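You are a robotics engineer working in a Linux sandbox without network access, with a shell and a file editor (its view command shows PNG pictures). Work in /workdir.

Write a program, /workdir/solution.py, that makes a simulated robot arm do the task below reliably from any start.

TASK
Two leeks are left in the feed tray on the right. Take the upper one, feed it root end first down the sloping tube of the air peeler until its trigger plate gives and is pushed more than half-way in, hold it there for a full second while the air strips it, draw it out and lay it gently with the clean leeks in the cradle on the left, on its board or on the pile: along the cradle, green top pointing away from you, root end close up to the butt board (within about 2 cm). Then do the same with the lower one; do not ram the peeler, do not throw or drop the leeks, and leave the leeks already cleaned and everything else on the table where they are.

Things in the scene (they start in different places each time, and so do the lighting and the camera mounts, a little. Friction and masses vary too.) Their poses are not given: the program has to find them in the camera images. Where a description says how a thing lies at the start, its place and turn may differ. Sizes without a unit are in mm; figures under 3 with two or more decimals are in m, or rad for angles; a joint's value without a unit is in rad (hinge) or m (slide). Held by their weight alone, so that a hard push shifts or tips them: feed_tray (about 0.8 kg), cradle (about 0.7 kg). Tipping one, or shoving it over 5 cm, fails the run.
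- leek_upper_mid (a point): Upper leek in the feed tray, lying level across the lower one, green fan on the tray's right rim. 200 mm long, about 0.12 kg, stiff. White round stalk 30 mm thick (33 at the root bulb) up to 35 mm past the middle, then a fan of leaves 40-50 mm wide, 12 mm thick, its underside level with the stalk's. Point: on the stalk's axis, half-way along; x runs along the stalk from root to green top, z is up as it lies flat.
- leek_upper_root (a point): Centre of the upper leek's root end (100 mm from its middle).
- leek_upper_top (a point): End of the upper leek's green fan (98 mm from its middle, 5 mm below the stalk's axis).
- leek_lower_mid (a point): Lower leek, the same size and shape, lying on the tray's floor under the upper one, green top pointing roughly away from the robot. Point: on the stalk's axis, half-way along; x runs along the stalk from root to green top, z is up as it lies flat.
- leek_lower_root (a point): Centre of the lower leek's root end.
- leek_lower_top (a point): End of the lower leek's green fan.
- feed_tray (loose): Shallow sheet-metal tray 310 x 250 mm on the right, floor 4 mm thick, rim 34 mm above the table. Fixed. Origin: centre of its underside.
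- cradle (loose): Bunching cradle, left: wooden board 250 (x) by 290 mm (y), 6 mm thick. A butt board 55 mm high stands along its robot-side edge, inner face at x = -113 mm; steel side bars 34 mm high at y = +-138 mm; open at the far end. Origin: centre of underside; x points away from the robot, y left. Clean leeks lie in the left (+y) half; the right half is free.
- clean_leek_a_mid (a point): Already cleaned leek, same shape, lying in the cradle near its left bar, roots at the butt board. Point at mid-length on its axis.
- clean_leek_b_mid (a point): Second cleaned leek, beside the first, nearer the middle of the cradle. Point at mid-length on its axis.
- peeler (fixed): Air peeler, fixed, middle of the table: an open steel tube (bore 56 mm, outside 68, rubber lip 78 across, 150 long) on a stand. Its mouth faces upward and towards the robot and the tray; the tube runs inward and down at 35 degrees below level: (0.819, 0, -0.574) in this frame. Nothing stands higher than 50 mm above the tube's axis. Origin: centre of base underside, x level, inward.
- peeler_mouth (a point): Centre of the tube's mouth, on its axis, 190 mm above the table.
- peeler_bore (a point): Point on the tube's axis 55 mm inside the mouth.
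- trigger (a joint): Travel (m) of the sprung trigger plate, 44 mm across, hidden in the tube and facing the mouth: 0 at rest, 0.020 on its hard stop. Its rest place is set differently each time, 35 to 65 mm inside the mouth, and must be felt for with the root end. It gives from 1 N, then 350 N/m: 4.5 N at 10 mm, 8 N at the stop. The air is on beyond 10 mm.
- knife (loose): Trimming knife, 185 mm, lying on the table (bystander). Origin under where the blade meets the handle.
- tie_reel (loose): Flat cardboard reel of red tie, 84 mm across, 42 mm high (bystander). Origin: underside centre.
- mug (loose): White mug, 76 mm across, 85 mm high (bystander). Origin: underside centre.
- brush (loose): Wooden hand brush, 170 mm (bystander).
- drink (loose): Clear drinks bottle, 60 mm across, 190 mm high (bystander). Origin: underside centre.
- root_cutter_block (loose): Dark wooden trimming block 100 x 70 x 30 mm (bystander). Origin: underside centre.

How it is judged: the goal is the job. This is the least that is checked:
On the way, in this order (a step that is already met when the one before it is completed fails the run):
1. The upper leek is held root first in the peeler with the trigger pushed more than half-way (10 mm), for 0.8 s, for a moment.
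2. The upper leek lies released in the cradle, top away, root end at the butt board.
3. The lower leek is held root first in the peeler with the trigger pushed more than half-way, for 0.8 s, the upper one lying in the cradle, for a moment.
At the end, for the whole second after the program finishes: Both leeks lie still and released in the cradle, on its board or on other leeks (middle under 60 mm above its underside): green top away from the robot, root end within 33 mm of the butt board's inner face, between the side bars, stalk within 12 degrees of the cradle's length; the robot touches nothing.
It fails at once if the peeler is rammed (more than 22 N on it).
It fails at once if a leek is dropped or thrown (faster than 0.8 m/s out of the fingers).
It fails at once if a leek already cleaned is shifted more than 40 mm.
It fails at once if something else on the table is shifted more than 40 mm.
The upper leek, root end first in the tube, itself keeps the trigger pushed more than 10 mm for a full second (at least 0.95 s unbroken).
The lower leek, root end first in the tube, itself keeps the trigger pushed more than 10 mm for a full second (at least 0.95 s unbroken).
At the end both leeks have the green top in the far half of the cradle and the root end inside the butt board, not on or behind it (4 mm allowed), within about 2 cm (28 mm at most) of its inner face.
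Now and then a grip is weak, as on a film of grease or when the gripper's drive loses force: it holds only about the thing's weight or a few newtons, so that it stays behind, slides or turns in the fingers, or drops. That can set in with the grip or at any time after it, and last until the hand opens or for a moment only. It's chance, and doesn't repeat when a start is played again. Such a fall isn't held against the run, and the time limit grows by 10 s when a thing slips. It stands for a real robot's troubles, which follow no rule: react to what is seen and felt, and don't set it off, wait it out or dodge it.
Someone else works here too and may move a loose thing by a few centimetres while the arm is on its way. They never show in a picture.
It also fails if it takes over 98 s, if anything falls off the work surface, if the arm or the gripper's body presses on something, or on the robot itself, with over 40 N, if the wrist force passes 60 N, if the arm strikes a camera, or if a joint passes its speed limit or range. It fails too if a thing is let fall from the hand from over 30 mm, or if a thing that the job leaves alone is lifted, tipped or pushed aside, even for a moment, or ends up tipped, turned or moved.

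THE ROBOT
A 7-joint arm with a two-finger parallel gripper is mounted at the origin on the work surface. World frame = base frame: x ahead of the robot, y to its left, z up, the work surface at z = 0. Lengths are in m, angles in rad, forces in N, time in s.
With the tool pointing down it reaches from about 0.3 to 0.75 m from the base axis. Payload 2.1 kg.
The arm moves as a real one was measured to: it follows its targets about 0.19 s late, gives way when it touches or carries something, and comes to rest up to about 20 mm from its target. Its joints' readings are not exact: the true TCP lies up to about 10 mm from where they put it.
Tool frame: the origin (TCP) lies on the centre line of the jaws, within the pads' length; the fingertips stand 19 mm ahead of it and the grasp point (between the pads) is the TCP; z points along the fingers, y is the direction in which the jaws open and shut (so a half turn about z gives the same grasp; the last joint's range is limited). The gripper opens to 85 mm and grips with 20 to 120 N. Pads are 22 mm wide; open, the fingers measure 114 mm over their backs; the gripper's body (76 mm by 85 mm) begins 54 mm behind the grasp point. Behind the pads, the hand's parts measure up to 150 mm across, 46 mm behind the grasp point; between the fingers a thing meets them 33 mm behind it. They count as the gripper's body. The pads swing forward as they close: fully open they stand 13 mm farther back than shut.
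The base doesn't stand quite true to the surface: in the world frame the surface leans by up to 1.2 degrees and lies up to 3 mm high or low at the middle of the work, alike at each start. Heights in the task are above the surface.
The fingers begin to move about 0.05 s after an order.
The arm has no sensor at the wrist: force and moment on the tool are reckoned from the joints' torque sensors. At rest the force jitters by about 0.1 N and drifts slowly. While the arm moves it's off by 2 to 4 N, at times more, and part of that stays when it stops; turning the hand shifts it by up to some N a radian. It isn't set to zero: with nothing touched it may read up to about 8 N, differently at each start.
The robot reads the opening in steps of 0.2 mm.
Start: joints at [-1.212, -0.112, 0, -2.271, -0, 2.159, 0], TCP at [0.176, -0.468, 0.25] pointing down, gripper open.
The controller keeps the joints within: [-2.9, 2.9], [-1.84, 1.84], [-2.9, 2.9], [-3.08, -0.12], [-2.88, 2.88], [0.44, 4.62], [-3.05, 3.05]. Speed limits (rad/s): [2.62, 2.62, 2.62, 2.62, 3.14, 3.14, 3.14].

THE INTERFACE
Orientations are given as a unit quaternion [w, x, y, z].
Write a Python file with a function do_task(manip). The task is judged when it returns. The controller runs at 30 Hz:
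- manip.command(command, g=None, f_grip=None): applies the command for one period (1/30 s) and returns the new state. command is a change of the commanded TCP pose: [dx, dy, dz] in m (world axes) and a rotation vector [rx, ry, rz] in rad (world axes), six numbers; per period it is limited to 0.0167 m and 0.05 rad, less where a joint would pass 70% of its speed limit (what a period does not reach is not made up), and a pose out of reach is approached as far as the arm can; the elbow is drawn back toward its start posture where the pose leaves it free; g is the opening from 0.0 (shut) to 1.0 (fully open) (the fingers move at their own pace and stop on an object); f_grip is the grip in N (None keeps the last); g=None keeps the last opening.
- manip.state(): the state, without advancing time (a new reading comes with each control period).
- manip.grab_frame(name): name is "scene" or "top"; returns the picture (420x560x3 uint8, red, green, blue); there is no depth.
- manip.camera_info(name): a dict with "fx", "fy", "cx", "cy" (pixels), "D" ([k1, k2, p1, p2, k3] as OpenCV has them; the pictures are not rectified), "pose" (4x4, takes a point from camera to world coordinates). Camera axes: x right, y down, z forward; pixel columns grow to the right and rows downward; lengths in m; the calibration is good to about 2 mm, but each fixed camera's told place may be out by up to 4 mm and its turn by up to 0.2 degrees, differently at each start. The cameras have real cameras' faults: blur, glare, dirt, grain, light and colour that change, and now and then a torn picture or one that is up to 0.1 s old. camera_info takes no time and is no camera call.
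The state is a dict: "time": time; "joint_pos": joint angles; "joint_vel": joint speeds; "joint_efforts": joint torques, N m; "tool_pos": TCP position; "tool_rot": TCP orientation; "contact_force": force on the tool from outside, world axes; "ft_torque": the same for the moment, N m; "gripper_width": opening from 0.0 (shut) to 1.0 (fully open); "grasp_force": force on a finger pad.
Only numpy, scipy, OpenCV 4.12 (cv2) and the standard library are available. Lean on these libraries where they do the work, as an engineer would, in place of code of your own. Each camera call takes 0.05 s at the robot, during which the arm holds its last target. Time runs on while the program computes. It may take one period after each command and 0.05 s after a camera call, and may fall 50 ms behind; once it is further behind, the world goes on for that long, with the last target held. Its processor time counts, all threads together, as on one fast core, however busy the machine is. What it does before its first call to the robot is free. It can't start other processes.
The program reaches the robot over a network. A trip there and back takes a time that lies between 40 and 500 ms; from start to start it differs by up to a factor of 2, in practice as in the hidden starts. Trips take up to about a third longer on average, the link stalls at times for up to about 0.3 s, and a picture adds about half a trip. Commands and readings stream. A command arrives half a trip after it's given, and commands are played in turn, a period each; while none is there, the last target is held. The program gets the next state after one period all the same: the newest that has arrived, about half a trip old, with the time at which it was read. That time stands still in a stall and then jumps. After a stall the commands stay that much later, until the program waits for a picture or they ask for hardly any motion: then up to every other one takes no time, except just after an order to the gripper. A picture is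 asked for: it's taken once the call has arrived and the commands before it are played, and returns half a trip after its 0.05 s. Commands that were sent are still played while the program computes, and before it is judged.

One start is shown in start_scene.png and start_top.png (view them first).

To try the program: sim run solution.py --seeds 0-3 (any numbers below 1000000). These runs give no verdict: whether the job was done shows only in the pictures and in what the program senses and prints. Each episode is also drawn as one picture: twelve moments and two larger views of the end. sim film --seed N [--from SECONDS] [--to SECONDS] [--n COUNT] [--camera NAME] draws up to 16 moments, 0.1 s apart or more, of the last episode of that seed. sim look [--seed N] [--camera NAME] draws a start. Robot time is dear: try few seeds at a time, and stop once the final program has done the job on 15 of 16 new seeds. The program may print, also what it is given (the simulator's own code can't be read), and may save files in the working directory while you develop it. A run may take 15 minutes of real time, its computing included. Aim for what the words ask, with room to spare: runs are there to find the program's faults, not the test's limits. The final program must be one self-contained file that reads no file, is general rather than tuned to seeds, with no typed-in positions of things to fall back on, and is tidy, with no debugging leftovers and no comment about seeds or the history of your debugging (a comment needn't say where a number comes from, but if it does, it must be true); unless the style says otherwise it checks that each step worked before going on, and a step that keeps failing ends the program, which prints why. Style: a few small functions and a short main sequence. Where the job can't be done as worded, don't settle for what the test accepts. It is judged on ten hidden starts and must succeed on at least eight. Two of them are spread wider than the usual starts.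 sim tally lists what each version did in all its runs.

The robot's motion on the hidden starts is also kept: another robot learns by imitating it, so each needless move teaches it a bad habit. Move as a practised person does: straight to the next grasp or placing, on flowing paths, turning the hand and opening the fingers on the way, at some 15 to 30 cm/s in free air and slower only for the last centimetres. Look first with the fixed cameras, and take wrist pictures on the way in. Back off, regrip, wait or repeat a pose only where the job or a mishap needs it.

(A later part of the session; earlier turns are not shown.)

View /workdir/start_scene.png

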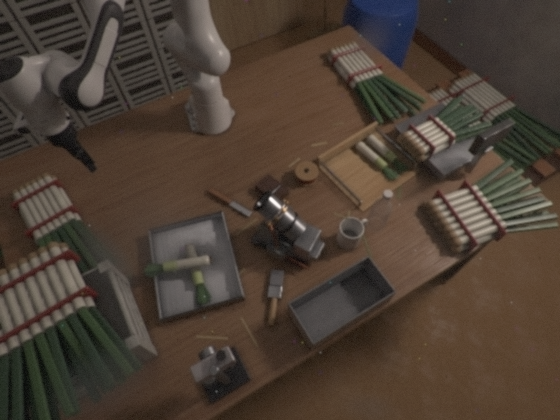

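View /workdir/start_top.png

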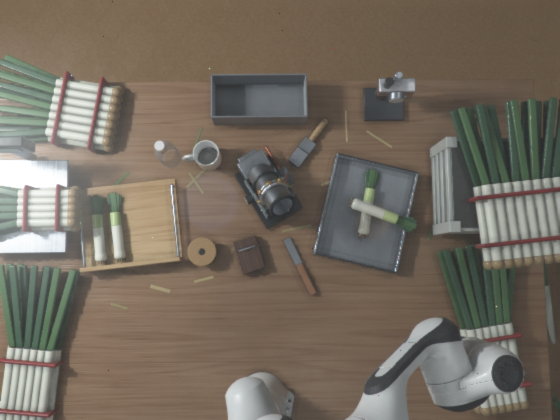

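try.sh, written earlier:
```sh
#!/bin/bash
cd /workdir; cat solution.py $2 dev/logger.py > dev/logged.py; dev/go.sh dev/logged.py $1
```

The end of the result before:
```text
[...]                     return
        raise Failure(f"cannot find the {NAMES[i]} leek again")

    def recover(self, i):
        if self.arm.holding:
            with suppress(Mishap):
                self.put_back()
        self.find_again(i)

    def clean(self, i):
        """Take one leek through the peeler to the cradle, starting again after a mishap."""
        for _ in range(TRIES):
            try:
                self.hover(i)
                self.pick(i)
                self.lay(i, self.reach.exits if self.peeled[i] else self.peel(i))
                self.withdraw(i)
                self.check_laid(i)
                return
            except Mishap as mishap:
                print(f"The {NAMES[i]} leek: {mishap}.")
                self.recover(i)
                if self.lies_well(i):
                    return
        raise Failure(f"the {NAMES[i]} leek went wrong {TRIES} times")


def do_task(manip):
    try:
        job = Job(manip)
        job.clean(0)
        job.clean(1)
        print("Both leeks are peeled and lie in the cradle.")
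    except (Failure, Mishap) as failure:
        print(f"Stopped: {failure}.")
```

```bash
cd /workdir && cat -n solution.py | sed -n 1,430p
```

```bash
cd /workdir && cat -n solution.py | sed -n 430,900p; cat dev/try.sh; cat dev/f_C.py; sim tally
```

```text
     1	"""Feed two leeks through the air peeler and lay them in the bunching cradle.
     2	
     3	Things are found by fitting edge models to the pictures of the two fixed cameras.
     4	Lengths are in m, angles in rad, forces in N. Poses are plain vectors:
     5	  leek     x, y, z of its middle, yaw and rise towards its green top
     6	  fixture  x, y, z, yaw
     7	  hand     x, y, z of the TCP, tilt about world x and y, spin about its own axis
     8	"""
     9	from collections import deque, namedtuple
    10	from contextlib import suppress
    11	
    12	import cv2
    13	import numpy as np
    14	from scipy.interpolate import BSpline
    15	from scipy.optimize import differential_evolution, least_squares
    16	from scipy.spatial.distance import cdist
    17	from scipy.spatial.transform import Rotation
    18	
    19	cv2.setNumThreads(1)
    20	
    21	DT = 1 / 30
    22	UP = np.array([0.0, 0.0, 1.0])
    23	SLOPE, MOUTH_HEIGHT, BUTT_BOARD, HALF_LEEK = np.radians(35), 0.190, -0.113, 0.100
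    24	IN_TRAY, ACROSS, IN_CRADLE, ON_TABLE = 0.020, 0.050, 0.022, 0.016  # heights of a leek's axis
    25	
    26	GRASP = np.array([0.017, 0.0, 0.005])  # TCP in the leek's frame
    27	LEAN = np.radians(10)                  # of the hand towards the green top
    28	ROLL, CRADLE_ROLL = np.radians([32, -14])  # about a held leek, so that both cameras see its root
    29	GRIP, LIGHT_GRIP = 65.0, 20.0
    30	WIDE, NARROW, AJAR = 0.070, 0.052, 0.041  # openings of the fingers
    31	HOVER, CLEAR, STANDOFF = 0.065, 0.31, 0.030
    32	PUSH = 9.5                             # well above the 4.5 N that turns the air on
    33	ROOT_GAP = 0.011
    34	SLOTS = (-0.086, -0.025)               # across the cradle's free half
    35	READING_BIAS = np.array([0, 0.005, 0])  # the cameras see the TCP this far from its reading, on average
    36	AIM_ABOVE = 0.009  # touching the bore shows its centre this far above where the cameras would put a root
    37	BLUR = {"top": 0.0, "scene": 0.002}
    38	RETRY_AIMS = (0.0, 0.005, -0.005)  # to the left of the mouth, when the root catches on the lip
    39	NAMES = ("upper", "lower")
    40	TRIES = 6
    41	
    42	
    43	class Failure(Exception):
    44	    """The job cannot go on."""
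    45	
    46	
    47	class Mishap(Exception):
    48	    """The leek has to be found and grasped again."""
    49	
    50	
    51	# ---------------------------------------------------------------- geometry
    52	
    53	def surface(x, y):
    54	    """Height of the leaning table, measured by parallax between the cameras."""
    55	    return -0.0007 + 0.010 * (x - 0.5) - 0.008 * y
    56	
    57	
    58	def standing(pose, height=0.0):
    59	    """The pose at a given height above the table."""
    60	    return np.r_[pose[:2], surface(*pose[:2]) + height, pose[3:]]
    61	
    62	
    63	def shifted(pose, offset):
    64	    return np.r_[pose[:3] + offset, pose[3:]]
    65	
    66	
    67	def heading(yaw, rise=0.0):
    68	    return np.stack([np.cos(yaw) * np.cos(rise), np.sin(yaw) * np.cos(rise), np.sin(rise) + 0 * yaw], -1)
    69	
    70	
    71	def wrap(angle):
    72	    return (angle + np.pi) % (2 * np.pi) - np.pi
    73	
    74	
    75	def ease(u):
    76	    u = np.clip(u, 0, 1)
    77	    return u * u * (3 - 2 * u)
    78	
    79	
    80	def turn_between(a, b):
    81	    return Rotation.align_vectors([b], [a])[0]
    82	
    83	
    84	def hand_rotation(hand):
    85	    return Rotation.from_rotvec([*hand[3:5], 0]) * Rotation.from_euler("ZX", [hand[5], np.pi])
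    86	
    87	
    88	def hand_pose(position, rotation, spin_near=0.0):
    89	    tilt = turn_between(UP, -rotation.apply(UP))
    90	    x = (tilt.inv() * rotation).apply([1, 0, 0])
    91	    return np.r_[position, tilt.as_rotvec()[:2], spin_near + wrap(np.arctan2(x[1], x[0]) - spin_near)]
    92	
    93	
    94	def holding_pose(leek, roll=0.0, lean=LEAN):
    95	    """The hand's pose when it holds a leek that lies thus."""
    96	    frame = Rotation.from_euler("ZYX", [leek[3], -leek[4], roll])
    97	    return hand_pose(leek[:3] + frame.apply(GRASP), frame * Rotation.from_euler("YX", [lean, np.pi]))
    98	
    99	
   100	def link_frames(joints):
   101	    links = [(0, 0.333, 0), (0, 0, -1), (0, 0.316, 1), (0.0825, 0, 1), (-0.0825, 0.384, -1), (0, 0, 1), (0.088, 0, 1)]
   102	    frames = [np.eye(4)]
   103	    for (a, d, twist), c, s in zip(links, np.cos(joints), np.sin(joints)):
   104	        flat = 1 - abs(twist)
   105	        frames.append(frames[-1] @ [[c, -s, 0, a], [s * flat, c * flat, -twist, -d * twist],
   106	                                    [s * twist, c * twist, flat, d * flat], [0, 0, 0, 1]])
   107	    return frames
   108	
   109	
   110	def wrist_zero(hand):
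   111	    """The last joint's angle for this pose at no spin; spin subtracts from it."""
   112	    wanted = hand_rotation(np.r_[hand[:5], 0]).as_matrix()
   113	
   114	    def error(q):
   115	        tool = link_frames(np.insert(q, 2, 0.0))[-1]
   116	        return np.r_[tool[:3] @ [0, 0, 0.261, 1] - hand[:3], (tool[:3, :3] - wanted).ravel()]
   117	
   118	    bearing = np.arctan2(hand[1], hand[0])
   119	    return least_squares(error, [bearing, 0.3, -2.0, 0.0, 2.2, bearing], method="lm", xtol=1e-3).x[5]
   120	
   121	
   122	# ---------------------------------------------------------------- edge models
   123	# Each row: a point, the direction in which a colour channel rises there, the channel.
   124	
   125	BRIGHT, WHITE, GREEN, GREY = range(4)
   126	
   127	
   128	def edge(start_mm, end_mm, count, rising, channel):
   129	    return [[*p, *rising, channel] for p in np.linspace(start_mm, end_mm, count) / 1000]
   130	
   131	
   132	def tube_arc(depth_mm, radius_mm, degrees, outward, inward):
   133	    """An edge round the tube that brightens radially (outward) or along the tube (inward)."""
   134	    axis, top = heading(0.0, -SLOPE), heading(0.0, np.pi / 2 - SLOPE)
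   135	    spokes = [np.cos(a) * top + [0, np.sin(a), 0] for a in np.radians(degrees)]
   136	    return [[*(MOUTH_HEIGHT * UP + (depth_mm * axis + radius_mm * s) / 1000), *(outward * s + inward * axis), BRIGHT]
   137	            for s in spokes]
   138	
   139	
   140	def leek_model():
   141	    """Axes: along the stalk, across the line of sight, towards the camera."""
   142	    rows = edge((0, -8, 13), (0, 8, 13), 4, (1, 0, 0), GREEN)
   143	    rows += edge((41, -8, 13), (41, 8, 13), 4, (-1, 0, 0), BRIGHT)
   144	    for a in np.radians([-60, -40, -20, 0, 20, 40, 60]):
   145	        rows += [[-0.087 - 0.012 * np.cos(a), 0.016 * np.sin(a), 0.006 * np.cos(a), np.cos(a), -np.sin(a), 0, WHITE]]
   146	    rows += edge((97, -9, 0), (97, 9, 0), 3, (-1, 0, 0), GREEN)
   147	    for s in (-1, 1):
   148	        rows += edge((-86, 15 * s, 0), (-6, 15 * s, 0), 10, (0, -s, 0), WHITE)
   149	        rows += edge((6, 15 * s, 0), (35, 15 * s, 0), 4, (0, -s, 0), GREEN)
   150	        rows += edge((48, 15 * s, 0), (84, 22 * s, 0), 4, (0, -s, 0), GREEN)
   151	    return np.array(rows)
   152	
   153	
   154	def peeler_model():
   155	    """Lip, clamp band, hood and base plate, from the point on the table under the mouth."""
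   156	    rows = tube_arc(0, 28, range(0, 360, 15), -1, 0)
   157	    rows += tube_arc(4, 39, range(-45, 46, 15), 0, 1)
   158	    rows += tube_arc(100, 36, range(-45, 46, 18), 0, -1)
   159	    rows += edge((177, -34, 115), (177, 34, 115), 6, (-1, 0, 0), WHITE)
   160	    rows += edge((-18, -55, 8), (-18, 55, 8), 8, (1, 0, 0), GREY)
   161	    rows += edge((110, 62, 8), (165, 62, 8), 5, (0, -1, 0), GREY)
   162	    for s in (-1, 1):
   163	        rows += edge((148, 41 * s, 135), (172, 41 * s, 118), 5, (0, -s, 0), WHITE)
   164	        rows += edge((-12, 62 * s, 8), (50, 62 * s, 8), 6, (0, -s, 0), GREY)
   165	    return np.array(rows)
   166	
   167	
   168	def cradle_model():
   169	    """Far edge of the board, top of the butt board and the side bars."""
   170	    rows = edge((125, -135, 6), (125, 125, 6), 14, (-1, 0, 0), BRIGHT)
   171	    rows += edge((-125, -135, 55), (-125, 135, 55), 14, (1, 0, 0), BRIGHT)
   172	    rows += edge((-113, -125, 55), (-113, 125, 55), 10, (-1, 0, 0), BRIGHT)
   173	    for s in (-1, 1):
   174	        rows += edge((-100, -138 + 4 * s, 30), (95, -138 + 4 * s, 30), 10, (0, -s, 0), GREY)
   175	        rows += edge((-100, 138 + 4 * s, 30), (95, 138 + 4 * s, 30), 5, (0, -s, 0), GREY)
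   176	    return np.array(rows)
   177	
   178	
   179	LEEK, PEELER, CRADLE = leek_model(), peeler_model(), cradle_model()
   180	
   181	# The arm as capsules: link, one end, the other end, radius.
   182	CAPSULES = [(3, (0, 0, -0.3), (0.08, 0, 0), 0.075), (5, (0, 0.08, 0), (0, -0.012, 0), 0.052),
   183	            (5, (0.08, 0, -0.384), (0, 0, -0.22), 0.065), (5, (0, 0.05, -0.2), (0, 0.09, 0), 0.04),
   184	            (6, (0, 0, 0), (0.088, 0, 0), 0.05), (7, (0, 0, -0.05), (0, 0, 0.18), 0.046),
   185	            (7, (0.04, 0.04, 0.07), (0.04, 0.04, 0.09), 0.035),
   186	            (7, (0, -0.035, 0.215), (0, 0.035, 0.215), 0.02), (7, (0, -0.016, 0.262), (0, 0.016, 0.262), 0.014)]
   187	
   188	
   189	# ---------------------------------------------------------------- vision
   190	
   191	class View:
   192	    """One picture as log-colour channels, with a mask of what the arm hides."""
   193	
   194	    def __init__(self, picture, info, joints, shift, blur):
   195	        self.info, self.shift, self.blur = info, shift, blur
   196	        self.origin, self.axes = info["pose"][:3, 3], info["pose"][:3, :3]
   197	        r, g, b = cv2.split(cv2.log(cv2.GaussianBlur(picture.astype(np.float32), (0, 0), 0.8) + 8))
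   198	        brown = np.maximum(r - b - np.median((r - b)[::4, ::4]) + 0.3, 0)
   199	        self.channels = np.vstack([(r + g + b) / 3, b - 1.6 * brown, 2 * g - r - b, 1.5 * (b - r)])
   200	        self.mask = np.ones(r.shape, np.uint8)
   201	        frames = link_frames(joints)
   202	        for link, start, end, radius in CAPSULES:
   203	            ends = np.array([start, end]) @ frames[link][:3, :3].T + frames[link][:3, 3]
   204	            width = 2 * radius * info["fx"] / ((ends[1] - self.origin) @ self.axes[:, 2])
   205	            cv2.line(self.mask, *self.project(ends).round().astype(int).tolist(), 0, int(width))
   206	
   207	    def project(self, points):
   208	        c, k = (points - self.origin) @ self.axes, self.info
   209	        x, y = c[..., 0] / c[..., 2], c[..., 1] / c[..., 2]
   210	        r2 = x * x + y * y
   211	        bend = 1 + r2 * (k["D"][0] + r2 * k["D"][1])
   212	        return np.stack([x * bend * k["fx"] + k["cx"], y * bend * k["fy"] + k["cy"]], -1) + self.shift
   213	
   214	    def pixels(self, model, points, poses):
   215	        """Where points in the model's frame appear, for each of many poses."""
   216	        along = heading(*poses[:, 3:].T)
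   217	        across = np.cross(self.origin - poses[:, :3] if model is LEEK else UP, along)
   218	        across /= np.linalg.norm(across, axis=1, keepdims=True)
   219	        origins = poses[:, :3]
   220	        if model is LEEK:  # seen from aside, a stalk lit from above seems to lie higher
   221	            origins = origins + 0.005 * across * across[:, 2:]
   222	        return self.project(origins[:, None] + points @ np.stack([along, across, np.cross(along, across)], 1))
   223	
   224	    def sample(self, pixels, channel):
   225	        rows = len(self.mask)
   226	        u, v = pixels[..., 0], np.clip(pixels[..., 1], 0, rows - 1) + rows * channel
   227	        return cv2.remap(self.channels, u.astype(np.float32), v.astype(np.float32), cv2.INTER_LINEAR)
   228	
   229	    def visible(self, model, poses):
   230	        pixels = self.pixels(model, model[:, :3], poses).astype(np.float32)
   231	        return cv2.remap(self.mask, pixels, None, cv2.INTER_NEAREST) > 0
   232	
   233	    def contrast(self, model, poses, reach, shifts=0.0):
   234	        """How well (-1 to 1) each edge shows at each pose, probing `reach` to either side."""
   235	        step = (reach + self.blur) * model[:, 3:6]
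   236	        probes = np.vstack([model[:, :3] + step, model[:, :3] - step])
   237	        high, low = np.hsplit(self.sample(self.pixels(model, probes, poses) + shifts, np.tile(model[:, 6], 2)), 2)
   238	        return (high - low) / (np.abs(high - low) + 0.25)
   239	
   240	
   241	def match(views, model, poses, reach=0.004, seen_at=None):
   242	    """Mean contrast of the model's edges that are in sight (at the pose `seen_at`, if given)."""
   243	    poses = np.atleast_2d(poses)
   244	    seen = [v.visible(model, poses if seen_at is None else seen_at[None]) for v in views]
   245	    total = sum((v.contrast(model, poses, reach) * s).sum(1) for v, s in zip(views, seen))
   246	    return total / np.maximum(sum(s.sum(1) for s in seen), 0.4 * len(model))
   247	
   248	
   249	def maximise(score, centre, spread, rounds=25, population=12):
   250	    """The best parameters within centre +- spread; `score` rates many rows at once."""
   251	    bounds = np.stack([np.subtract(centre, spread), np.add(centre, spread)], 1)
   252	    return differential_evolution(lambda p: -score(p.T), bounds, popsize=population, maxiter=rounds, tol=1e-3,
   253	                                  strategy="randtobest1bin", recombination=0.9, polish=False, vectorized=True,
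   254	                                  updating="deferred", rng=0).x
   255	
   256	
   257	def refine(views, model, pose, spread, reach=0.004, rounds=20):
   258	    return maximise(lambda p: match(views, model, p, reach, pose), pose, spread, rounds)
   259	
   260	
   261	def search(views, model, centre, spread, samples):
   262	    """The best level pose within centre +- spread, from coarse to fine."""
   263	    def box(size, angle):
   264	        return [size, size, 0, angle, 0][:len(centre)]
   265	
   266	    poses = centre + np.random.default_rng(0).uniform(-1, 1, (samples, len(centre))) * spread
   267	    poses = poses[np.argsort(-match(views, model, poses, 0.011))]
   268	    found = []
   269	    for _ in range(3):
   270	        found.append(refine(views, model, poses[0], box(0.025, 0.15), 0.007, rounds=10))
   271	        poses = poses[np.linalg.norm(poses[:, :2] - poses[0, :2], axis=1) > 0.012]
   272	    return refine(views, model, found[match(views, model, found).argmax()], box(0.008, 0.06))
   273	
   274	
   275	def find_fixture(top, model, centre, spread, name):
   276	    pose = search([top], model, np.array(centre), spread, 12000)
   277	    if match([top], model, pose)[0] < 0.2:
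   278	        raise Failure(f"cannot see the {name}")
   279	    return refine([top], model, standing(pose), [0.004, 0.004, 0, 0.03])
   280	
   281	
   282	def find_leeks(top, xs, ys):
   283	    """Leeks in an area with their scores, best first. Bundled leeks lack the pale green band."""
   284	    x, y = np.meshgrid(np.arange(*xs, 0.004), np.arange(*ys, 0.004))
   285	    spots = np.dstack([x, y, surface(x, y) + 0.035])
   286	    green = top.sample(top.project(spots), GREEN)
   287	    green = cv2.GaussianBlur(green, (0, 0), 3) - cv2.GaussianBlur(green, (0, 0), 10)
   288	    peaks = green == cv2.dilate(green, np.ones((5, 5)))
   289	    yaws, back = (g.ravel() for g in np.meshgrid(np.radians(np.arange(-180, 180, 5)), np.arange(0.02, 0.08, 0.01)))
   290	
   291	    spine = np.outer(np.arange(-0.085, 0.09, 0.01), [1, 0, 0])
   292	
   293	    def likeness(poses, reach):
   294	        pixels = top.pixels(LEEK, spine, poses)
   295	        greens, brights = top.sample(pixels, GREEN), top.sample(pixels, BRIGHT)
   296	        band = np.minimum(greens[:, 10:12].min(1) - np.median(greens[:, :8], 1),
   297	                          brights[:, 10:12].min(1) - brights[:, 14:17].mean(1))
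   298	        return (top.contrast(LEEK, poses, reach) * top.visible(LEEK, poses)).mean(1) + np.clip(band, -0.1, 0.2)
   299	
   300	    guesses = []
   301	    for spot in spots[peaks][np.argsort(-green[peaks])[:24]]:
   302	        poses = np.c_[spot - back[:, None] * heading(yaws), yaws, 0 * yaws]
   303	        guesses.append(poses[likeness(poses, 0.009).argmax()])
   304	    leeks = []
   305	    for guess in np.array(guesses)[np.argsort(-likeness(np.array(guesses), 0.009))[:8]]:
   306	        if not any(same_leek(guess, other) for other in leeks):
   307	            leeks.append(maximise(lambda p: likeness(p, 0.006), guess, [0.015, 0.015, 0, 0.15, 0], rounds=15))
   308	    scores = likeness(np.array(leeks), 0.006)
   309	    return [(leeks[i], scores[i]) for i in np.argsort(-scores)]
   310	
   311	
   312	def find_crossed_leeks(top):
   313	    """The upper and the lower leek in the tray; the upper one points to the right of the lower."""
   314	    found = [f for f in find_leeks(top, (0.22, 0.80), (-0.62, -0.12)) if f[1] > 0.35]
   315	    pairs = [(s + t, a, b) for a, s in found for b, t in found
   316	             if 0.9 < wrap(b[3] - a[3]) < 2.2 and np.linalg.norm(a[:2] - b[:2]) < 0.14]
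   317	    if not pairs:
   318	        raise Failure("cannot see two crossed leeks in the tray")
   319	    return [refine([top], LEEK, standing(leek, height), [0.008, 0.008, 0, 0.05, 0])
   320	            for leek, height in zip(max(pairs, key=lambda p: p[0])[1:], (ACROSS, IN_TRAY))]
   321	
   322	
   323	def register(scene, leeks):
   324	    """Pixel shift that makes the scene camera agree with the top one, and its size on the table."""
   325	    shift = maximise(lambda s: sum(scene.contrast(LEEK, p[None], 0.005, shifts=s[:, None]).mean(1) for p in leeks),
   326	                     [0, 0], 7)
   327	    pixels_per_mm = scene.project(leeks[0][:3] + 0.001 * np.eye(3)[:2]) - scene.project(leeks[0][:3])
   328	    return shift, np.r_[0.001 * np.linalg.solve(pixels_per_mm.T, shift), 0]
   329	
   330	
   331	def same_leek(a, b):
   332	    return np.linalg.norm(a[:2] - b[:2]) < 0.03 and abs(wrap(a[3] - b[3])) < 0.5
   333	
   334	
   335	def follow(views, model, pose, distance=0.06):
   336	    """The pose of a loose thing that may have been moved a little, or None if it is not there."""
   337	    moved = search(views, model, pose, [distance, distance, 0, 0.3, 0][:len(pose)], 2000)
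   338	    before, after = match(views, model, [pose, moved])
   339	    if max(before, after) < 0.21:
   340	        return None
   341	    return moved if after > before + 0.07 else pose
   342	
   343	
   344	def with_height(views, leek):
   345	    """The leek with its height and rise triangulated, if they are clearly not as assumed."""
   346	    free = refine(views, LEEK, leek, [0.012, 0.012, 0.035, 0.1, 0.3], 0.006, rounds=40)
   347	    free = refine(views, LEEK, free, [0.004, 0.004, 0.008, 0.04, 0.08])
   348	    before, after = match(views, LEEK, [leek, free])
   349	    return standing(free, max(free[2] - surface(*free[:2]), ON_TABLE)) if after > before + 0.08 else leek
   350	
   351	
   352	def bare_length(scene, leek, expected):
   353	    """Length of stalk between the root end and the black fingers."""
   354	    lengths = expected + np.arange(-0.024, 0.0245, 0.001)
   355	    line = np.c_[lengths - HALF_LEEK, 0 * lengths, 0 * lengths + 0.016]
   356	    light = np.exp(scene.sample(scene.pixels(LEEK, line, leek[None]), BRIGHT)[0])
   357	    return lengths[8:-8][np.convolve(light, np.sign(np.arange(-8, 9)), "valid").argmax()]
   358	
   359	
   360	def measure_in_hand(views, hand, jaw_sign, lean, depth_doubt):
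   361	    """The held leek's pose, how far it has slid and turned in the fingers, and how well it matches."""
   362	    frame = hand_rotation(hand) * Rotation.from_euler("ZXY", [np.pi * (jaw_sign < 0), np.pi, -lean])
   363	    doubt = np.array([0.012, 0.06, 0.012, depth_doubt, 0.025])
   364	
   365	    def leeks(params):
   366	        slide, turn, side, depth, skew = np.atleast_2d(params).T
   367	        axis = frame.apply(heading(skew, turn))
   368	        middle = hand[:3] + frame.apply(np.c_[0 * side, side, depth - GRASP[2]]) + (slide - GRASP[0])[:, None] * axis
   369	        return np.c_[middle, np.arctan2(axis[:, 1], axis[:, 0]), np.arcsin(axis[:, 2])]
   370	
   371	    def score(params, reach, seen_at=None):
   372	        return match(views, LEEK, leeks(params), reach, seen_at) - 0.015 * np.log1p((params / doubt) ** 2).sum(1)
   373	
   374	    rng = np.random.default_rng(0)
   375	    tries = np.r_[rng.normal(0, 0.7 * doubt, (400, 5)),
   376	                  rng.uniform([-0.07, -0.5, -0.012, -0.008, 0], [0.08, 1.3, 0.012, 0.008, 0], (1600, 5))]
   377	    best = tries[score(tries, 0.010).argmax()]
   378	    for reach, spread in ((0.007, [0.02, 0.2, 0.012, 0.012, 0.03]), (0.004, [0.006, 0.08, 0.005, 0.008, 0.03])):
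   379	        seen_at = leeks(best)[0]
   380	        best = maximise(lambda p: score(p, reach, seen_at), best, spread)
   381	    return leeks(best)[0], best[0], best[1], match(views, LEEK, leeks(best))[0]
   382	
   383	
   384	# ---------------------------------------------------------------- arm
   385	
   386	class Arm:
   387	    """Follows hand poses, trimming out sag and joint friction, and takes pictures."""
   388	    LAG = 10  # periods from giving a command to reading its effect
   389	    LEVER = np.array([1, 1, 1, 0.2, 0.2, 0.2])  # makes turns comparable with shifts
   390	
   391	    def __init__(self, manip):
   392	        self.manip, self.state = manip, manip.state()
   393	        self.offset = np.zeros(3)  # from the joints' readings to the top camera's frame
   394	        self.shifts = {"top": np.zeros(2), "scene": np.zeros(2)}
   395	        self.jaw_sign, self.lean = 1, LEAN
   396	        self.holding, self.needs_firm_grip, self.weak_for = False, False, 0.0
   397	        self.stale, self.backlog = 0, 0.0  # periods without a reading; periods that a stall has delayed commands
   398	        self.sent = self.pose
   399	        self.rebase(self.pose)
   400	
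   401	    @property
   402	    def pose(self):
   403	        rotation = Rotation.from_quat(np.roll(self.state["tool_rot"], -1))
   404	        joints = self.state["joint_pos"]
   405	        return hand_pose(self.state["tool_pos"] + self.offset, rotation, joints[0] + joints[2] - joints[6])
   406	
   407	    @property
   408	    def force(self):
   409	        return np.array(self.state["contact_force"])
   410	
   411	    @property
   412	    def opening(self):
   413	        return 0.085 * self.state["gripper_width"]
   414	
   415	    @property
   416	    def promptness(self):
   417	        """Factor that slows feedback while commands are delayed."""
   418	        return self.LAG / (self.LAG + self.backlog)
   419	
   420	    def rebase(self, target):
   421	        """Take the present command as standing for this target."""
   422	        self.target, self.trim = target, self.sent - target
   423	        self.past = deque([target] * 3 * self.LAG, 3 * self.LAG)
   424	
   425	    def step(self, target, pressing=None, opening=None, grip=None, gain=2.0):
   426	        """One period; nothing is trimmed in the direction `pressing`. Returns the time that counts as gone by."""
   427	        wanted = target + self.trim
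   428	        move, turn = wanted[:3] - self.sent[:3], (hand_rotation(wanted) * hand_rotation(self.sent).inv()).as_rotvec()
   429	        share = 1 / max(1, np.linalg.norm(move) / 0.016, np.linalg.norm(turn) / 0.049)
   430	        before = self.state["time"]
```

```text
   430	        before = self.state["time"]
   431	        self.state = self.manip.command(share * np.r_[move, turn], g=None if opening is None else opening / 0.085,
   432	                                        f_grip=grip)
   433	        self.sent, self.target = self.sent + share * (wanted - self.sent), target
   434	        self.past.append(target)
   435	        self.stale = 0 if self.state["time"] > before else self.stale + 1
   436	        catching_up = 0.5 if np.linalg.norm(move) < 1e-4 else 0.0
   437	        self.backlog = np.clip(self.backlog - catching_up, min(0.7 * max(self.stale - 1, 0), self.LAG), self.LAG)
   438	        if not self.stale:
   439	            self.trim = self.trim + gain * self.promptness * DT * self.tracking_error(pressing)
   440	        self.watch()
   441	        return DT if self.stale < 2 else 0.0
   442	
   443	    def tracking_error(self, pressing):
   444	        """The error that is not explained by lag, faded out at speed."""
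   445	        due = -self.LAG - round(self.backlog)
   446	        error = np.clip((self.past[due] - self.pose) * self.LEVER, -0.02, 0.02)
   447	        velocity = (self.past[due + 2] - self.past[due]) * self.LEVER / (2 * DT)
   448	        error -= velocity * (error @ velocity) / (velocity @ velocity + 0.04 ** 2)
   449	        if pressing is not None:
   450	            error[:3] -= (error[:3] @ pressing) * pressing
   451	        return error / self.LEVER / (1 + velocity @ velocity / 0.15 ** 2)
   452	
   453	    def watch(self):
   454	        if self.holding and self.opening < 0.015:
   455	            self.holding = False
   456	            raise Mishap("it slipped out of the fingers")
   457	        weak = self.holding and self.needs_firm_grip and self.state["grasp_force"] < 0.25 * GRIP
   458	        self.weak_for = self.weak_for + DT * (not self.stale) if weak else 0.0
   459	        if self.weak_for > 0.35:
   460	            raise Mishap("the grip went weak")
   461	
   462	    def move(self, *points, opening=None, speed=0.29):
   463	        """A flowing path that rounds the given corners and ends at the last point."""
   464	        points = np.array([self.target, *points])
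   465	        degree = min(2, len(points) - 1)
   466	        knots = np.r_[[0] * degree, np.linspace(0, 1, len(points) - degree + 1), [1] * degree]
   467	        curve, u = BSpline(knots, points, degree), np.linspace(0, 1, 200)
   468	        shift, turn = (np.linalg.norm(d, axis=1) for d in np.hsplit(np.diff(curve(u), axis=0), 2))
   469	        times = np.r_[0, np.cumsum(np.linalg.norm([shift / speed, turn / 1.35], 6, axis=0))]
   470	        ramp = min(0.55, np.sqrt(0.5 * times[-1]) + 0.1)
   471	        t = np.arange(DT, max(times[-1], ramp) + ramp, DT)
   472	        progress = np.cumsum(ease(t / ramp) * ease((t[-1] + DT - t) / ramp))
   473	        force_before = np.linalg.norm(self.force)
   474	        for tick, pose in enumerate(curve(np.interp(times[-1] * progress / progress[-1], times, u))):
   475	            self.step(pose, opening=opening if tick == len(t) // 2 else None)
   476	            if np.linalg.norm(self.force) > max(25, force_before + 5):
   477	                self.target = self.pose
   478	                raise Mishap("the hand met an obstacle")
   479	
   480	    def look(self):
   481	        """Views from the top and the scene camera; a held leek is first let come to rest."""
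   482	        for tick in range(20 if self.holding else 0):
   483	            self.step(self.target, gain=0.0)
   484	            if tick >= 4 and np.abs(self.state["joint_vel"]).max() < 0.06:
   485	                break
   486	        views = []
   487	        for name, shift in self.shifts.items():
   488	            picture = self.manip.grab_frame(name)
   489	            self.state = self.manip.state()
   490	            views.append(View(picture, self.manip.camera_info(name), self.state["joint_pos"], shift, BLUR[name]))
   491	        self.backlog = 0.0
   492	        self.rebase(self.pose)
   493	        return views
   494	
   495	    def choose_jaws(self, hands):
   496	        """Of the two equal grasps, take the one that suits the last joint for these poses."""
   497	        angles = np.array([wrist_zero(h) - h[5] for h in hands])
   498	
   499	        def effort(sign):
   500	            q = wrap(angles + np.pi * (sign < 0))
   501	            return np.abs(np.diff(np.r_[self.state["joint_pos"][6], q])).sum() + 100 * (np.abs(q) - 2.92).clip(0).sum()
   502	
   503	        self.jaw_sign = min((1, -1), key=effort)
   504	
   505	    def reaching(self, hand):
   506	        """The hand pose with the chosen grasp and a spin within the last joint's range."""
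   507	        zero = wrist_zero(hand)
   508	        return np.r_[hand[:5], zero - np.clip(wrap(zero - hand[5] + np.pi * (self.jaw_sign < 0)), -3.0, 3.0)]
   509	
   510	    def lower(self, goal, beyond, touch, up=UP, grip=None):
   511	        """Line up over the goal and go down to it, or `beyond`, until `touch` is felt. Returns whether it was."""
   512	        height = (self.target - goal)[:3] @ up
   513	        offset = self.target - shifted(goal, height * up)
   514	        lining_up = 0.25 + 10 * np.linalg.norm(offset * self.LEVER)
   515	        slowest = 0.018 if self.holding else 0.03
   516	        free, t, waited = deque([self.force @ up], 9), 0.0, 0
   517	        while waited < self.LAG + self.backlog:
   518	            dt = self.step(shifted(goal + offset * (1 - ease(t / lining_up)), height * up), grip=grip)
   519	            left, force = (self.pose - goal)[:3] @ up, self.force @ up - np.median(free)
   520	            if force > touch:
   521	                self.target = shifted(self.target, ((self.pose - self.target)[:3] @ up) * up)
   522	                return True
   523	            if left < 0.001 - beyond:
   524	                break
   525	            if left > 0.012 and force < 2:
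   526	                free.append(self.force @ up)
   527	            t += dt
   528	            speed = np.clip(5 * (height - 0.004), slowest, 0.12) * ease(t / (1.2 * lining_up)) * self.promptness
   529	            height = max(height - speed * dt, -beyond - 0.003)
   530	            waited += height == -beyond - 0.003
   531	        return False
   532	
   533	    def grasp(self):
   534	        """Close the fingers. Returns whether they hold a stalk firmly."""
   535	        self.step(self.target, opening=0.0, grip=GRIP, gain=0.0)
   536	        for _ in range(25):
   537	            self.step(self.target, gain=0.0)
   538	            if self.state["grasp_force"] > 0.6 * GRIP or self.opening < 0.015:
   539	                break
   540	        self.step(self.target, gain=0.0)
   541	        self.holding = 0.022 < self.opening < 0.036 and self.state["grasp_force"] > 0.5 * GRIP
   542	        self.needs_firm_grip = True
   543	        return self.holding
   544	
   545	    def release(self):
   546	        self.holding = False
   547	        opening = max(AJAR, self.opening + 0.010)
   548	        self.step(self.target, opening=opening, grip=GRIP, gain=0.0)
   549	        for _ in range(20):
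   550	            self.step(self.target, gain=0.0)
   551	            if self.opening > opening - 0.003:
   552	                break
   553	
   554	
   555	def aligned(hand, leek, mouth, inward):
   556	    """The hand pose that puts the held leek on the tube's axis with its root in the mouth."""
   557	    axis = heading(*leek[3:])
   558	    turn = turn_between(axis, -inward)
   559	    return hand_pose(mouth + turn.apply(hand[:3] - leek[:3] + HALF_LEEK * axis), turn * hand_rotation(hand), hand[5])
   560	
   561	
   562	def feed(arm, entry, inward, room):
   563	    """Centre the root, push it in by feel, at most `room` deep, and hold it. Returns whether that worked."""
   564	    depth = (arm.pose - entry)[:3] @ inward
   565	    offset = arm.pose - shifted(entry, depth * inward)
   566	    free, free_trim, push, held, pressed = deque([arm.force], 9), arm.trim, 0.0, 0.0, False
   567	    t = 0.0
   568	    while t < 10 and held <= 1.0:
   569	        target = shifted(entry + offset * (1 - ease(t / 0.5)), depth * inward)
   570	        dt = arm.step(target, inward, gain=2.0 * np.clip((8 - push) / 4, 0, 1))
   571	        way, force = (arm.pose - entry)[:3], arm.force - np.median(free, 0)
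   572	        inside, push = way @ inward, -force @ inward
   573	        rub = force + push * inward
   574	        if inside < -0.006 and np.linalg.norm(force) < 4:
   575	            free.append(arm.force)
   576	            free_trim = arm.trim
   577	        pressed = push > (0.7 * PUSH if pressed or inside > room - 0.002 else PUSH)
   578	        if inside > 0 and not pressed and np.linalg.norm(rub) > 4:
   579	            entry = shifted(entry, 0.008 * dt * rub / np.linalg.norm(rub))
   580	        on_lip, too_shallow = push > 5 and inside < 0.02, pressed and inside < 0.042
   581	        if on_lip or too_shallow or inside > room and not pressed:
   582	            break
   583	        t, held = t + dt, held + dt if pressed else 0.0
   584	        off_centre = np.linalg.norm(way - inside * inward) if depth < 0.004 and t < 2.5 else 0.0
   585	        speed = 0.0015 * (PUSH + 0.5 - push) if pressed else min(0.0036 * (PUSH + 1.8 - push), 0.04)
   586	        if inside > room - 0.002 and pressed:
   587	            speed = min(speed, 0.0)
   588	        if depth > -0.010:
   589	            speed *= np.clip((0.005 - off_centre) / 0.003, 0, 1)
   590	        depth += dt * speed * ease(t / 0.3) * arm.promptness
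   591	    loaded, unloaded = arm.sent, arm.pose + free_trim
   592	    arm.trim = np.zeros(6)
   593	    for u in np.linspace(0, 1, 6)[1:]:
   594	        arm.step(loaded + u * (unloaded - loaded), gain=0.0)
   595	    arm.rebase(unloaded - free_trim)
   596	    return held > 1.0
   597	
   598	
   599	# ---------------------------------------------------------------- the job
   600	
   601	# A grasp: the hand's pose, the side it is reached from, and the poses that lead away, the first one hovering.
   602	Reach = namedtuple("Reach", "hand up exits")
   603	
   604	
   605	class Job:
   606	    """What is known of the table, and the steps of the work. Leek 0 is the upper one."""
   607	
   608	    def __init__(self, manip):
   609	        self.arm = Arm(manip)
   610	        top, scene = self.views = self.arm.look()
   611	        self.peeler = find_fixture(top, PEELER, [0.54, -0.03, 0, 0.55], [0.16, 0.19, 0, 0.8], "peeler")
   612	        self.cradle = find_fixture(top, CRADLE, [0.48, 0.34, 0, 0], [0.18, 0.13, 0, 0.45], "cradle")
   613	        self.leeks = find_crossed_leeks(top)
   614	        self.inward, mouth = heading(self.peeler[3], -SLOPE), self.peeler[:3] + MOUTH_HEIGHT * UP
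   615	        above = np.cross(np.cross(self.inward, top.origin - mouth), self.inward)
   616	        self.mouth = mouth + AIM_ABOVE * above / np.linalg.norm(above)
   617	        self.tube = mouth + np.outer(np.linspace(0.015, 0.17, 8), self.inward)
   618	        self.peeled = [False, False]
   619	        self.just_found = False
   620	        self.reach = None
   621	        self.arm.shifts["scene"], disagreement = register(scene, self.leeks)
   622	        self.arm.offset = READING_BIAS - disagreement / 2
   623	        self.arm.rebase(self.arm.pose)
   624	
   625	    def at_mouth(self, depth):
   626	        """The pose of a leek on the tube's axis with its root this far inside."""
   627	        return np.r_[self.mouth + (depth - HALF_LEEK) * self.inward, self.peeler[3] + np.pi, SLOPE]
   628	
   629	    def in_cradle(self, across, gap=ROOT_GAP):
   630	        yaw = self.cradle[3]
   631	        middle = self.cradle[:3] + (BUTT_BOARD + gap + HALF_LEEK) * heading(yaw) + across * heading(yaw + np.pi / 2)
   632	        return np.r_[middle + IN_CRADLE * UP, yaw, 0]
   633	
   634	    def cradle_coordinates(self, point):
   635	        return Rotation.from_euler("z", -self.cradle[3]).apply(point - self.cradle[:3])
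   636	
   637	    def travel(self, *last, first=(), opening=None):
   638	        """Go by way of the poses `first`, clear of the peeler, down to the poses `last`, and look."""
   639	        start, goal = first[-1] if first else self.arm.target, last[0]
   640	        distance = np.linalg.norm(goal[:2] - start[:2])
   641	        past_peeler = cdist(np.linspace(start[:2], goal[:2], 20), self.tube[:, :2]).min() < 0.14
   642	        height = CLEAR if distance > 0.06 and (past_peeler or goal[1] > 0) else goal[2] + min(0.07, distance / 2)
   643	        corners = [np.r_[p[:2], height, p[3:]] for p in (start, goal) if p[2] < height - 0.01]
   644	        self.arm.move(*first, *corners, *last, opening=opening)
   645	        self.views = self.arm.look()
   646	
   647	    def clearance(self, hand):
   648	        """Gap between the peeler and the hand on its way from hovering to this pose, both taken as spheres."""
   649	        sign = self.arm.jaw_sign
   650	        knuckles = [(0, y, -z) for y in (-0.03, 0.03) for z in (0.05, 0.08, 0.11)]
   651	        body = [(x, y, -z) for x, y in ((0.008, 0), (-0.008, 0), (0, 0.008), (0, -0.008)) for z in np.arange(0.1, 0.33, 0.03)]
   652	        handle = [(0.04 * sign, 0.04 * sign, -z) for z in (0.17, 0.2, 0.23)]
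   653	        stand = [np.r_[p[:2], z] + y * heading(self.peeler[3] + np.pi / 2)
   654	                 for p in self.tube[1:] for y in (-0.02, 0.02) for z in (0.04, 0.09)]
   655	        return cdist(hand[:3] + hand_rotation(hand).apply(knuckles + body + handle), np.r_[self.tube, stand]).min() - 0.08
   656	
   657	    def plan_reach(self, leek):
   658	        """Grasp from above, tilting and coming in from the side only as far as the peeler demands."""
   659	        tilts = sorted(np.radians([(r, e) for r in range(-30, 31, 5) for e in range(-18, 25, 6)]), key=np.linalg.norm)
   660	        for roll, extra_lean in tilts:
   661	            hand = holding_pose(leek, roll, LEAN + extra_lean)
   662	            if self.clearance(hand) > 0.008:
   663	                break
   664	        else:
   665	            raise Failure("a leek lies too close to the peeler to be grasped")
   666	        self.arm.lean = LEAN + extra_lean
   667	        up = -hand_rotation(hand).apply(UP) if roll or extra_lean else UP
   668	        hand = self.arm.reaching(shifted(hand, 0.012 * abs(roll) * up))
   669	        exits = [shifted(hand, HOVER * up)]
   670	        away = min((hand[:3] - self.tube) * [1, 1, 0], key=np.linalg.norm)
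   671	        if np.linalg.norm(away) < 0.13:
   672	            exits.append(shifted(exits[0], 0.07 * away / np.linalg.norm(away) + 0.02 * UP))
   673	        self.reach = Reach(hand, up, exits)
   674	
   675	    def hover(self, i):
   676	        """Stand over a leek with open fingers, narrower after a mishap, when other things may lie close."""
   677	        arm = self.arm
   678	        hands = [holding_pose(self.leeks[i]), holding_pose(self.at_mouth(0), ROLL), holding_pose(self.in_cradle(SLOTS[i]))]
   679	        arm.choose_jaws(hands[::2] if self.peeled[i] else hands)
   680	        self.plan_reach(self.leeks[i])
   681	        if np.linalg.norm((arm.target - self.reach.exits[0]) * arm.LEVER) > 0.035:
   682	            self.travel(*self.reach.exits[::-1], opening=NARROW if self.just_found else WIDE)
   683	
   684	    def pick(self, i):
   685	        """Grasp the leek under the hand, wherever it now lies."""
   686	        arm, leek = self.arm, follow(self.views, LEEK, self.leeks[i], 0.02 if self.just_found else 0.06)
   687	        self.just_found = False
   688	        if leek is None:
   689	            raise Mishap("it is not where it was")
   690	        if leek is not self.leeks[i]:
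   691	            self.leeks[i] = with_height(self.views, leek)
   692	            self.plan_reach(self.leeks[i])
   693	        if arm.lower(self.reach.hand, 0.0, 6.0, self.reach.up):
   694	            if arm.pose[2] > self.reach.hand[2] + 0.015:
   695	                raise Mishap("the fingers met something above it")
   696	            arm.move(shifted(arm.target, 0.004 * UP))
   697	        if not arm.grasp():
   698	            arm.release()
   699	            raise Mishap("the fingers did not get a firm hold")
   700	
   701	    def check_hold(self, depth_doubt):
   702	        """The held leek's pose, slide and turn from the last views, which are retaken if unclear."""
   703	        for retake in (False, True):
   704	            if retake:
   705	                self.views = self.arm.look()
   706	            leek, slide, turn, score = measure_in_hand(self.views, self.arm.pose, self.arm.jaw_sign, self.arm.lean, depth_doubt)
   707	            if score > 0.27:
   708	                return leek, slide, turn
   709	        return None, 0.0, 0.0
   710	
   711	    def peel(self, i):
   712	        """Have the held leek stripped. Returns the hand poses that draw it out of the tube."""
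   713	        arm = self.arm
   714	        standoff = arm.reaching(holding_pose(self.at_mouth(-STANDOFF), ROLL, arm.lean))
   715	        behind = shifted(standoff, -0.07 * self.inward)
   716	        lifted = self.reach.exits[-1]
   717	        arm.move(*self.reach.exits, np.r_[lifted[:2], 0.28, 0.8 * lifted[3:] + 0.2 * behind[3:]], behind, standoff)
   718	        for nudge in RETRY_AIMS:
   719	            self.views = arm.look()
   720	            leek, slide, turn = self.check_hold(0.010)
   721	            if leek is None or abs(turn) > 0.2 or abs(slide) > 0.035:
   722	                raise Mishap("it has shifted in the fingers")
   723	            entry = aligned(arm.pose, leek, self.mouth + nudge * heading(self.peeler[3] + np.pi / 2), self.inward)
   724	            room = bare_length(self.views[1], leek, HALF_LEEK + GRASP[0] - 0.011 - slide) - 0.006
   725	            if feed(arm, entry, self.inward, room):
   726	                self.peeled[i] = True
   727	                return [shifted(entry, -out * self.inward) for out in (0.01, 0.07)]
   728	            if (arm.pose - entry)[:3] @ self.inward > room - 0.012:
   729	                raise Mishap("it slid in the fingers instead of pushing the trigger")
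   730	            arm.move(shifted(entry, -2 * STANDOFF * self.inward), speed=0.15)
   731	            arm.move(shifted(entry, -STANDOFF * self.inward))
   732	        raise Mishap("it would not go into the tube")
   733	
   734	    def lay(self, i, first):
   735	        """Carry the held leek by way of the poses `first` to the cradle and lay it in its place."""
   736	        arm = self.arm
   737	        arm.needs_firm_grip = False
   738	        over_bare_board = holding_pose(self.in_cradle(max(SLOTS[i] - 0.012, -0.075), gap=0.02), CRADLE_ROLL, arm.lean)
   739	        self.travel(arm.reaching(shifted(over_bare_board, HOVER * UP)), first=first)
   740	        self.follow_cradle()
   741	        leek, slide, turn = self.check_hold(0.003)
   742	        place = self.leeks[i] = self.in_cradle(SLOTS[i])
   743	        goal, early = arm.reaching(holding_pose(place, 0.0, arm.lean)), 0.0
   744	        if leek is not None:
   745	            shift = (GRASP[0] - slide) * (heading(*place[3:]) - heading(*leek[3:])) + place[:3] - leek[:3]
   746	            early = np.clip(arm.pose[2] + shift[2] + 0.08 * abs(turn) - goal[2], 0.0, 0.012)
   747	            goal[:3] = np.r_[(arm.pose[:3] + shift)[:2], goal[2] + early]
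   748	        if abs(turn) < 0.1:
   749	            arm.lower(goal, 0.010 + early, 4.0)
   750	        else:  # a leek that hangs askew levels itself in a light grip
   751	            arm.lower(goal, 0.010 + early, 8.0, grip=LIGHT_GRIP)
   752	        arm.release()
   753	
   754	    def put_back(self):
   755	        """Lay a badly held leek down where it was taken from."""
   756	        arm = self.arm
   757	        arm.needs_firm_grip = False
   758	        if np.linalg.norm((arm.target - self.reach.hand)[:2]) > 0.04:
   759	            inside = 0.15 - np.linalg.norm(arm.target[:3] - self.mouth)
   760	            way_out = [shifted(arm.target, -(inside + out) * self.inward) for out in (0.0, 0.05)] if inside > 0 else ()
   761	            self.travel(*(shifted(p, 0.04 * self.reach.up) for p in self.reach.exits[::-1]), first=way_out)
   762	        arm.lower(self.reach.hand, 0.0, 8.0, self.reach.up, LIGHT_GRIP)
   763	        arm.release()
   764	
   765	    def withdraw(self, i):
   766	        """Leave the cradle: for the next leek, or upwards after the last."""
   767	        if i == 0:
   768	            self.hover(1)
   769	        else:
   770	            self.travel(shifted(self.arm.target, 0.16 * UP))
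   771	
   772	    def follow_cradle(self):
   773	        cradle = follow(self.views[:1], CRADLE, self.cradle)
   774	        if cradle is not None:
   775	            self.cradle = cradle
   776	
   777	    def lies_well(self, i):
   778	        """Whether a leek, as last seen, is peeled and lies as it should."""
   779	        leek = self.leeks[i]
   780	        x, y, _ = self.cradle_coordinates(leek[:3] - HALF_LEEK * heading(*leek[3:]))
   781	        return (self.peeled[i] and -0.005 < x - BUTT_BOARD < 0.023 and abs(y) < 0.13
   782	                and abs(wrap(leek[3] - self.cradle[3])) < np.radians(10))
   783	
   784	    def check_laid(self, i):
   785	        self.follow_cradle()
   786	        leek = follow(self.views, LEEK, self.in_cradle(SLOTS[i]), 0.025)
   787	        if leek is not None:
   788	            self.leeks[i] = refine(self.views, LEEK, leek, [0.008, 0.008, 0, 0.06, 0])
   789	        if leek is None or not self.lies_well(i):
   790	            raise Mishap("it does not lie well in the cradle")
   791	
   792	    def is_other_leek(self, leek, i):
   793	        x, y, _ = self.cradle_coordinates(leek[:3])
   794	        cleaned_before = abs(x) < 0.03 and 0.015 < y < 0.11 and abs(wrap(leek[3] - self.cradle[3])) < 0.15
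   795	        return cleaned_before or same_leek(leek, self.leeks[1 - i])
   796	
   797	    def candidates(self, i, clarity):
   798	        """Guesses for a lost leek: near where it last lay, then anywhere within reach."""
   799	        yield search(self.views, LEEK, self.leeks[i], [0.04, 0.04, 0, 0.3, 0], 2000)
   800	        for leek, score in find_leeks(self.views[0], (0.12, 0.80), (-0.58, 0.55)):
   801	            if score > clarity and np.hypot(*leek[:2]) < 0.75 and abs(leek[1]) < 0.51:
   802	                yield standing(leek, IN_TRAY)
   803	
   804	    def find_again(self, i):
   805	        """Raise the hand and find the leek; if the arm hides it, move aside and look again."""
   806	        arm = self.arm
   807	        near_grasp = np.linalg.norm(arm.target[:3] - self.reach.exits[0][:3]) < 0.1
   808	        raised = self.reach.exits[0] if near_grasp else shifted(arm.target, np.clip(CLEAR - arm.target[2], 0, 0.1) * UP)
   809	        aside = arm.reaching(np.r_[0.22, -0.40, CLEAR, 0, 0, raised[5]])
   810	        for pose, first, clarity in ((raised, [], 0.58), (aside, self.reach.exits[1:] if near_grasp else [], 0.48)):
   811	            self.travel(pose, first=first, opening=NARROW)
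   812	            self.follow_cradle()
   813	            for guess in self.candidates(i, clarity):
   814	                leek = with_height(self.views, guess)
   815	                if match(self.views, LEEK, leek)[0] > 0.3 and not self.is_other_leek(leek, i):
   816	                    self.leeks[i], self.just_found = leek, True
   817	                    return
   818	        raise Failure(f"cannot find the {NAMES[i]} leek again")
   819	
   820	    def recover(self, i):
   821	        if self.arm.holding:
   822	            with suppress(Mishap):
   823	                self.put_back()
   824	        self.find_again(i)
   825	
   826	    def clean(self, i):
   827	        """Take one leek through the peeler to the cradle, starting again after a mishap."""
   828	        for _ in range(TRIES):
   829	            try:
   830	                self.hover(i)
   831	                self.pick(i)
   832	                self.lay(i, self.reach.exits if self.peeled[i] else self.peel(i))
   833	                self.withdraw(i)
   834	                self.check_laid(i)
   835	                return
   836	            except Mishap as mishap:
   837	                print(f"The {NAMES[i]} leek: {mishap}.")
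   838	                self.recover(i)
   839	                if self.lies_well(i):
   840	                    return
   841	        raise Failure(f"the {NAMES[i]} leek went wrong {TRIES} times")
   842	
   843	
   844	def do_task(manip):
   845	    try:
   846	        job = Job(manip)
   847	        job.clean(0)
   848	        job.clean(1)
   849	        print("Both leeks are peeled and lie in the cradle.")
   850	    except (Failure, Mishap) as failure:
   851	        print(f"Stopped: {failure}.")
#!/bin/bash
cd /workdir; cat solution.py $2 dev/logger.py > dev/logged.py; dev/go.sh dev/logged.py $1
_step0=Arm.step
def _step(self,target,pressing=None,opening=None,grip=None,gain=2.0):
    S=self.__dict__;p=self.state['tool_pos']
    if self.holding and not S.get('fired') and WHEN(self,p):
        S['fired']=1;S['left']=TICKS;opening=self.opening+EXTRA;print(_t(),'INJECT',p.round(2))
    elif S.get('left',0)>0:
        S['left']-=1
        if opening is not None: S['left']=0
        elif S['left']==0: opening=0.0
    return _step0(self,target,pressing,opening,grip,gain)
Arm.step=_step
WHEN=lambda a,p: p[2]>.2 and a.state['time']>10 and np.linalg.norm(a.force-a.__dict__.setdefault('f0',a.force))>4; TICKS=20; EXTRA=.04
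versions 1-5: 33 runs
version 6, dev/logged.py: 4 runs, on seeds 8-11; peak wrist force 17 N, highest fall 3 mm, largest shift of a thing to be left alone 6 mm
version 7, dev/logged.py: 6 runs, on seeds 12-17; peak wrist force 15 N, highest fall 2 mm, largest shift of a thing to be left alone 8 mm
version 8, dev/logged.py: 1 runs, on seeds 18; peak wrist force 10 N, highest fall 0 mm, largest shift of a thing to be left alone 5 mm
version 9, dev/logged.py: 1 runs, on seeds 19; peak wrist force 10 N, highest fall 134 mm, largest shift of a thing to be left alone 15 mm
version 10, dev/logged.py: 1 runs, on seeds 20; peak wrist force 11 N, highest fall 138 mm, largest shift of a thing to be left alone 4 mm
version 11, dev/logged.py: 1 runs, on seeds 21; peak wrist force 12 N, highest fall 64 mm, largest shift of a thing to be left alone 11 mm
version 12, dev/logged.py: 1 runs, on seeds 22; peak wrist force 12 N, highest fall 45 mm, largest shift of a thing to be left alone 18 mm
version 13, dev/logged.py: 1 runs, on seeds 23; peak wrist force 12 N, highest fall 20 mm, largest shift of a thing to be left alone 14 mm
version 14, dev/logged.py: 1 runs, on seeds 0; peak wrist force 58 N, highest fall 64 mm, largest shift of a thing to be left alone 0 mm
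version 15, dev/logged.py: 6 runs, on seeds 1,3-4,12,22-23; peak wrist force 12 N, highest fall 0 mm, largest shift of a thing to be left alone 0 mm
version 16, dev/logged.py: 3 runs, on seeds 0,7,14; peak wrist force 11 N, highest fall 68 mm, largest shift of a thing to be left alone 15 mm
version 17, dev/logged.py: 2 runs, on seeds 0,16; peak wrist force 11 N, highest fall 66 mm, largest shift of a thing to be left alone 15 mm
The program as it stands hasn't run.
```

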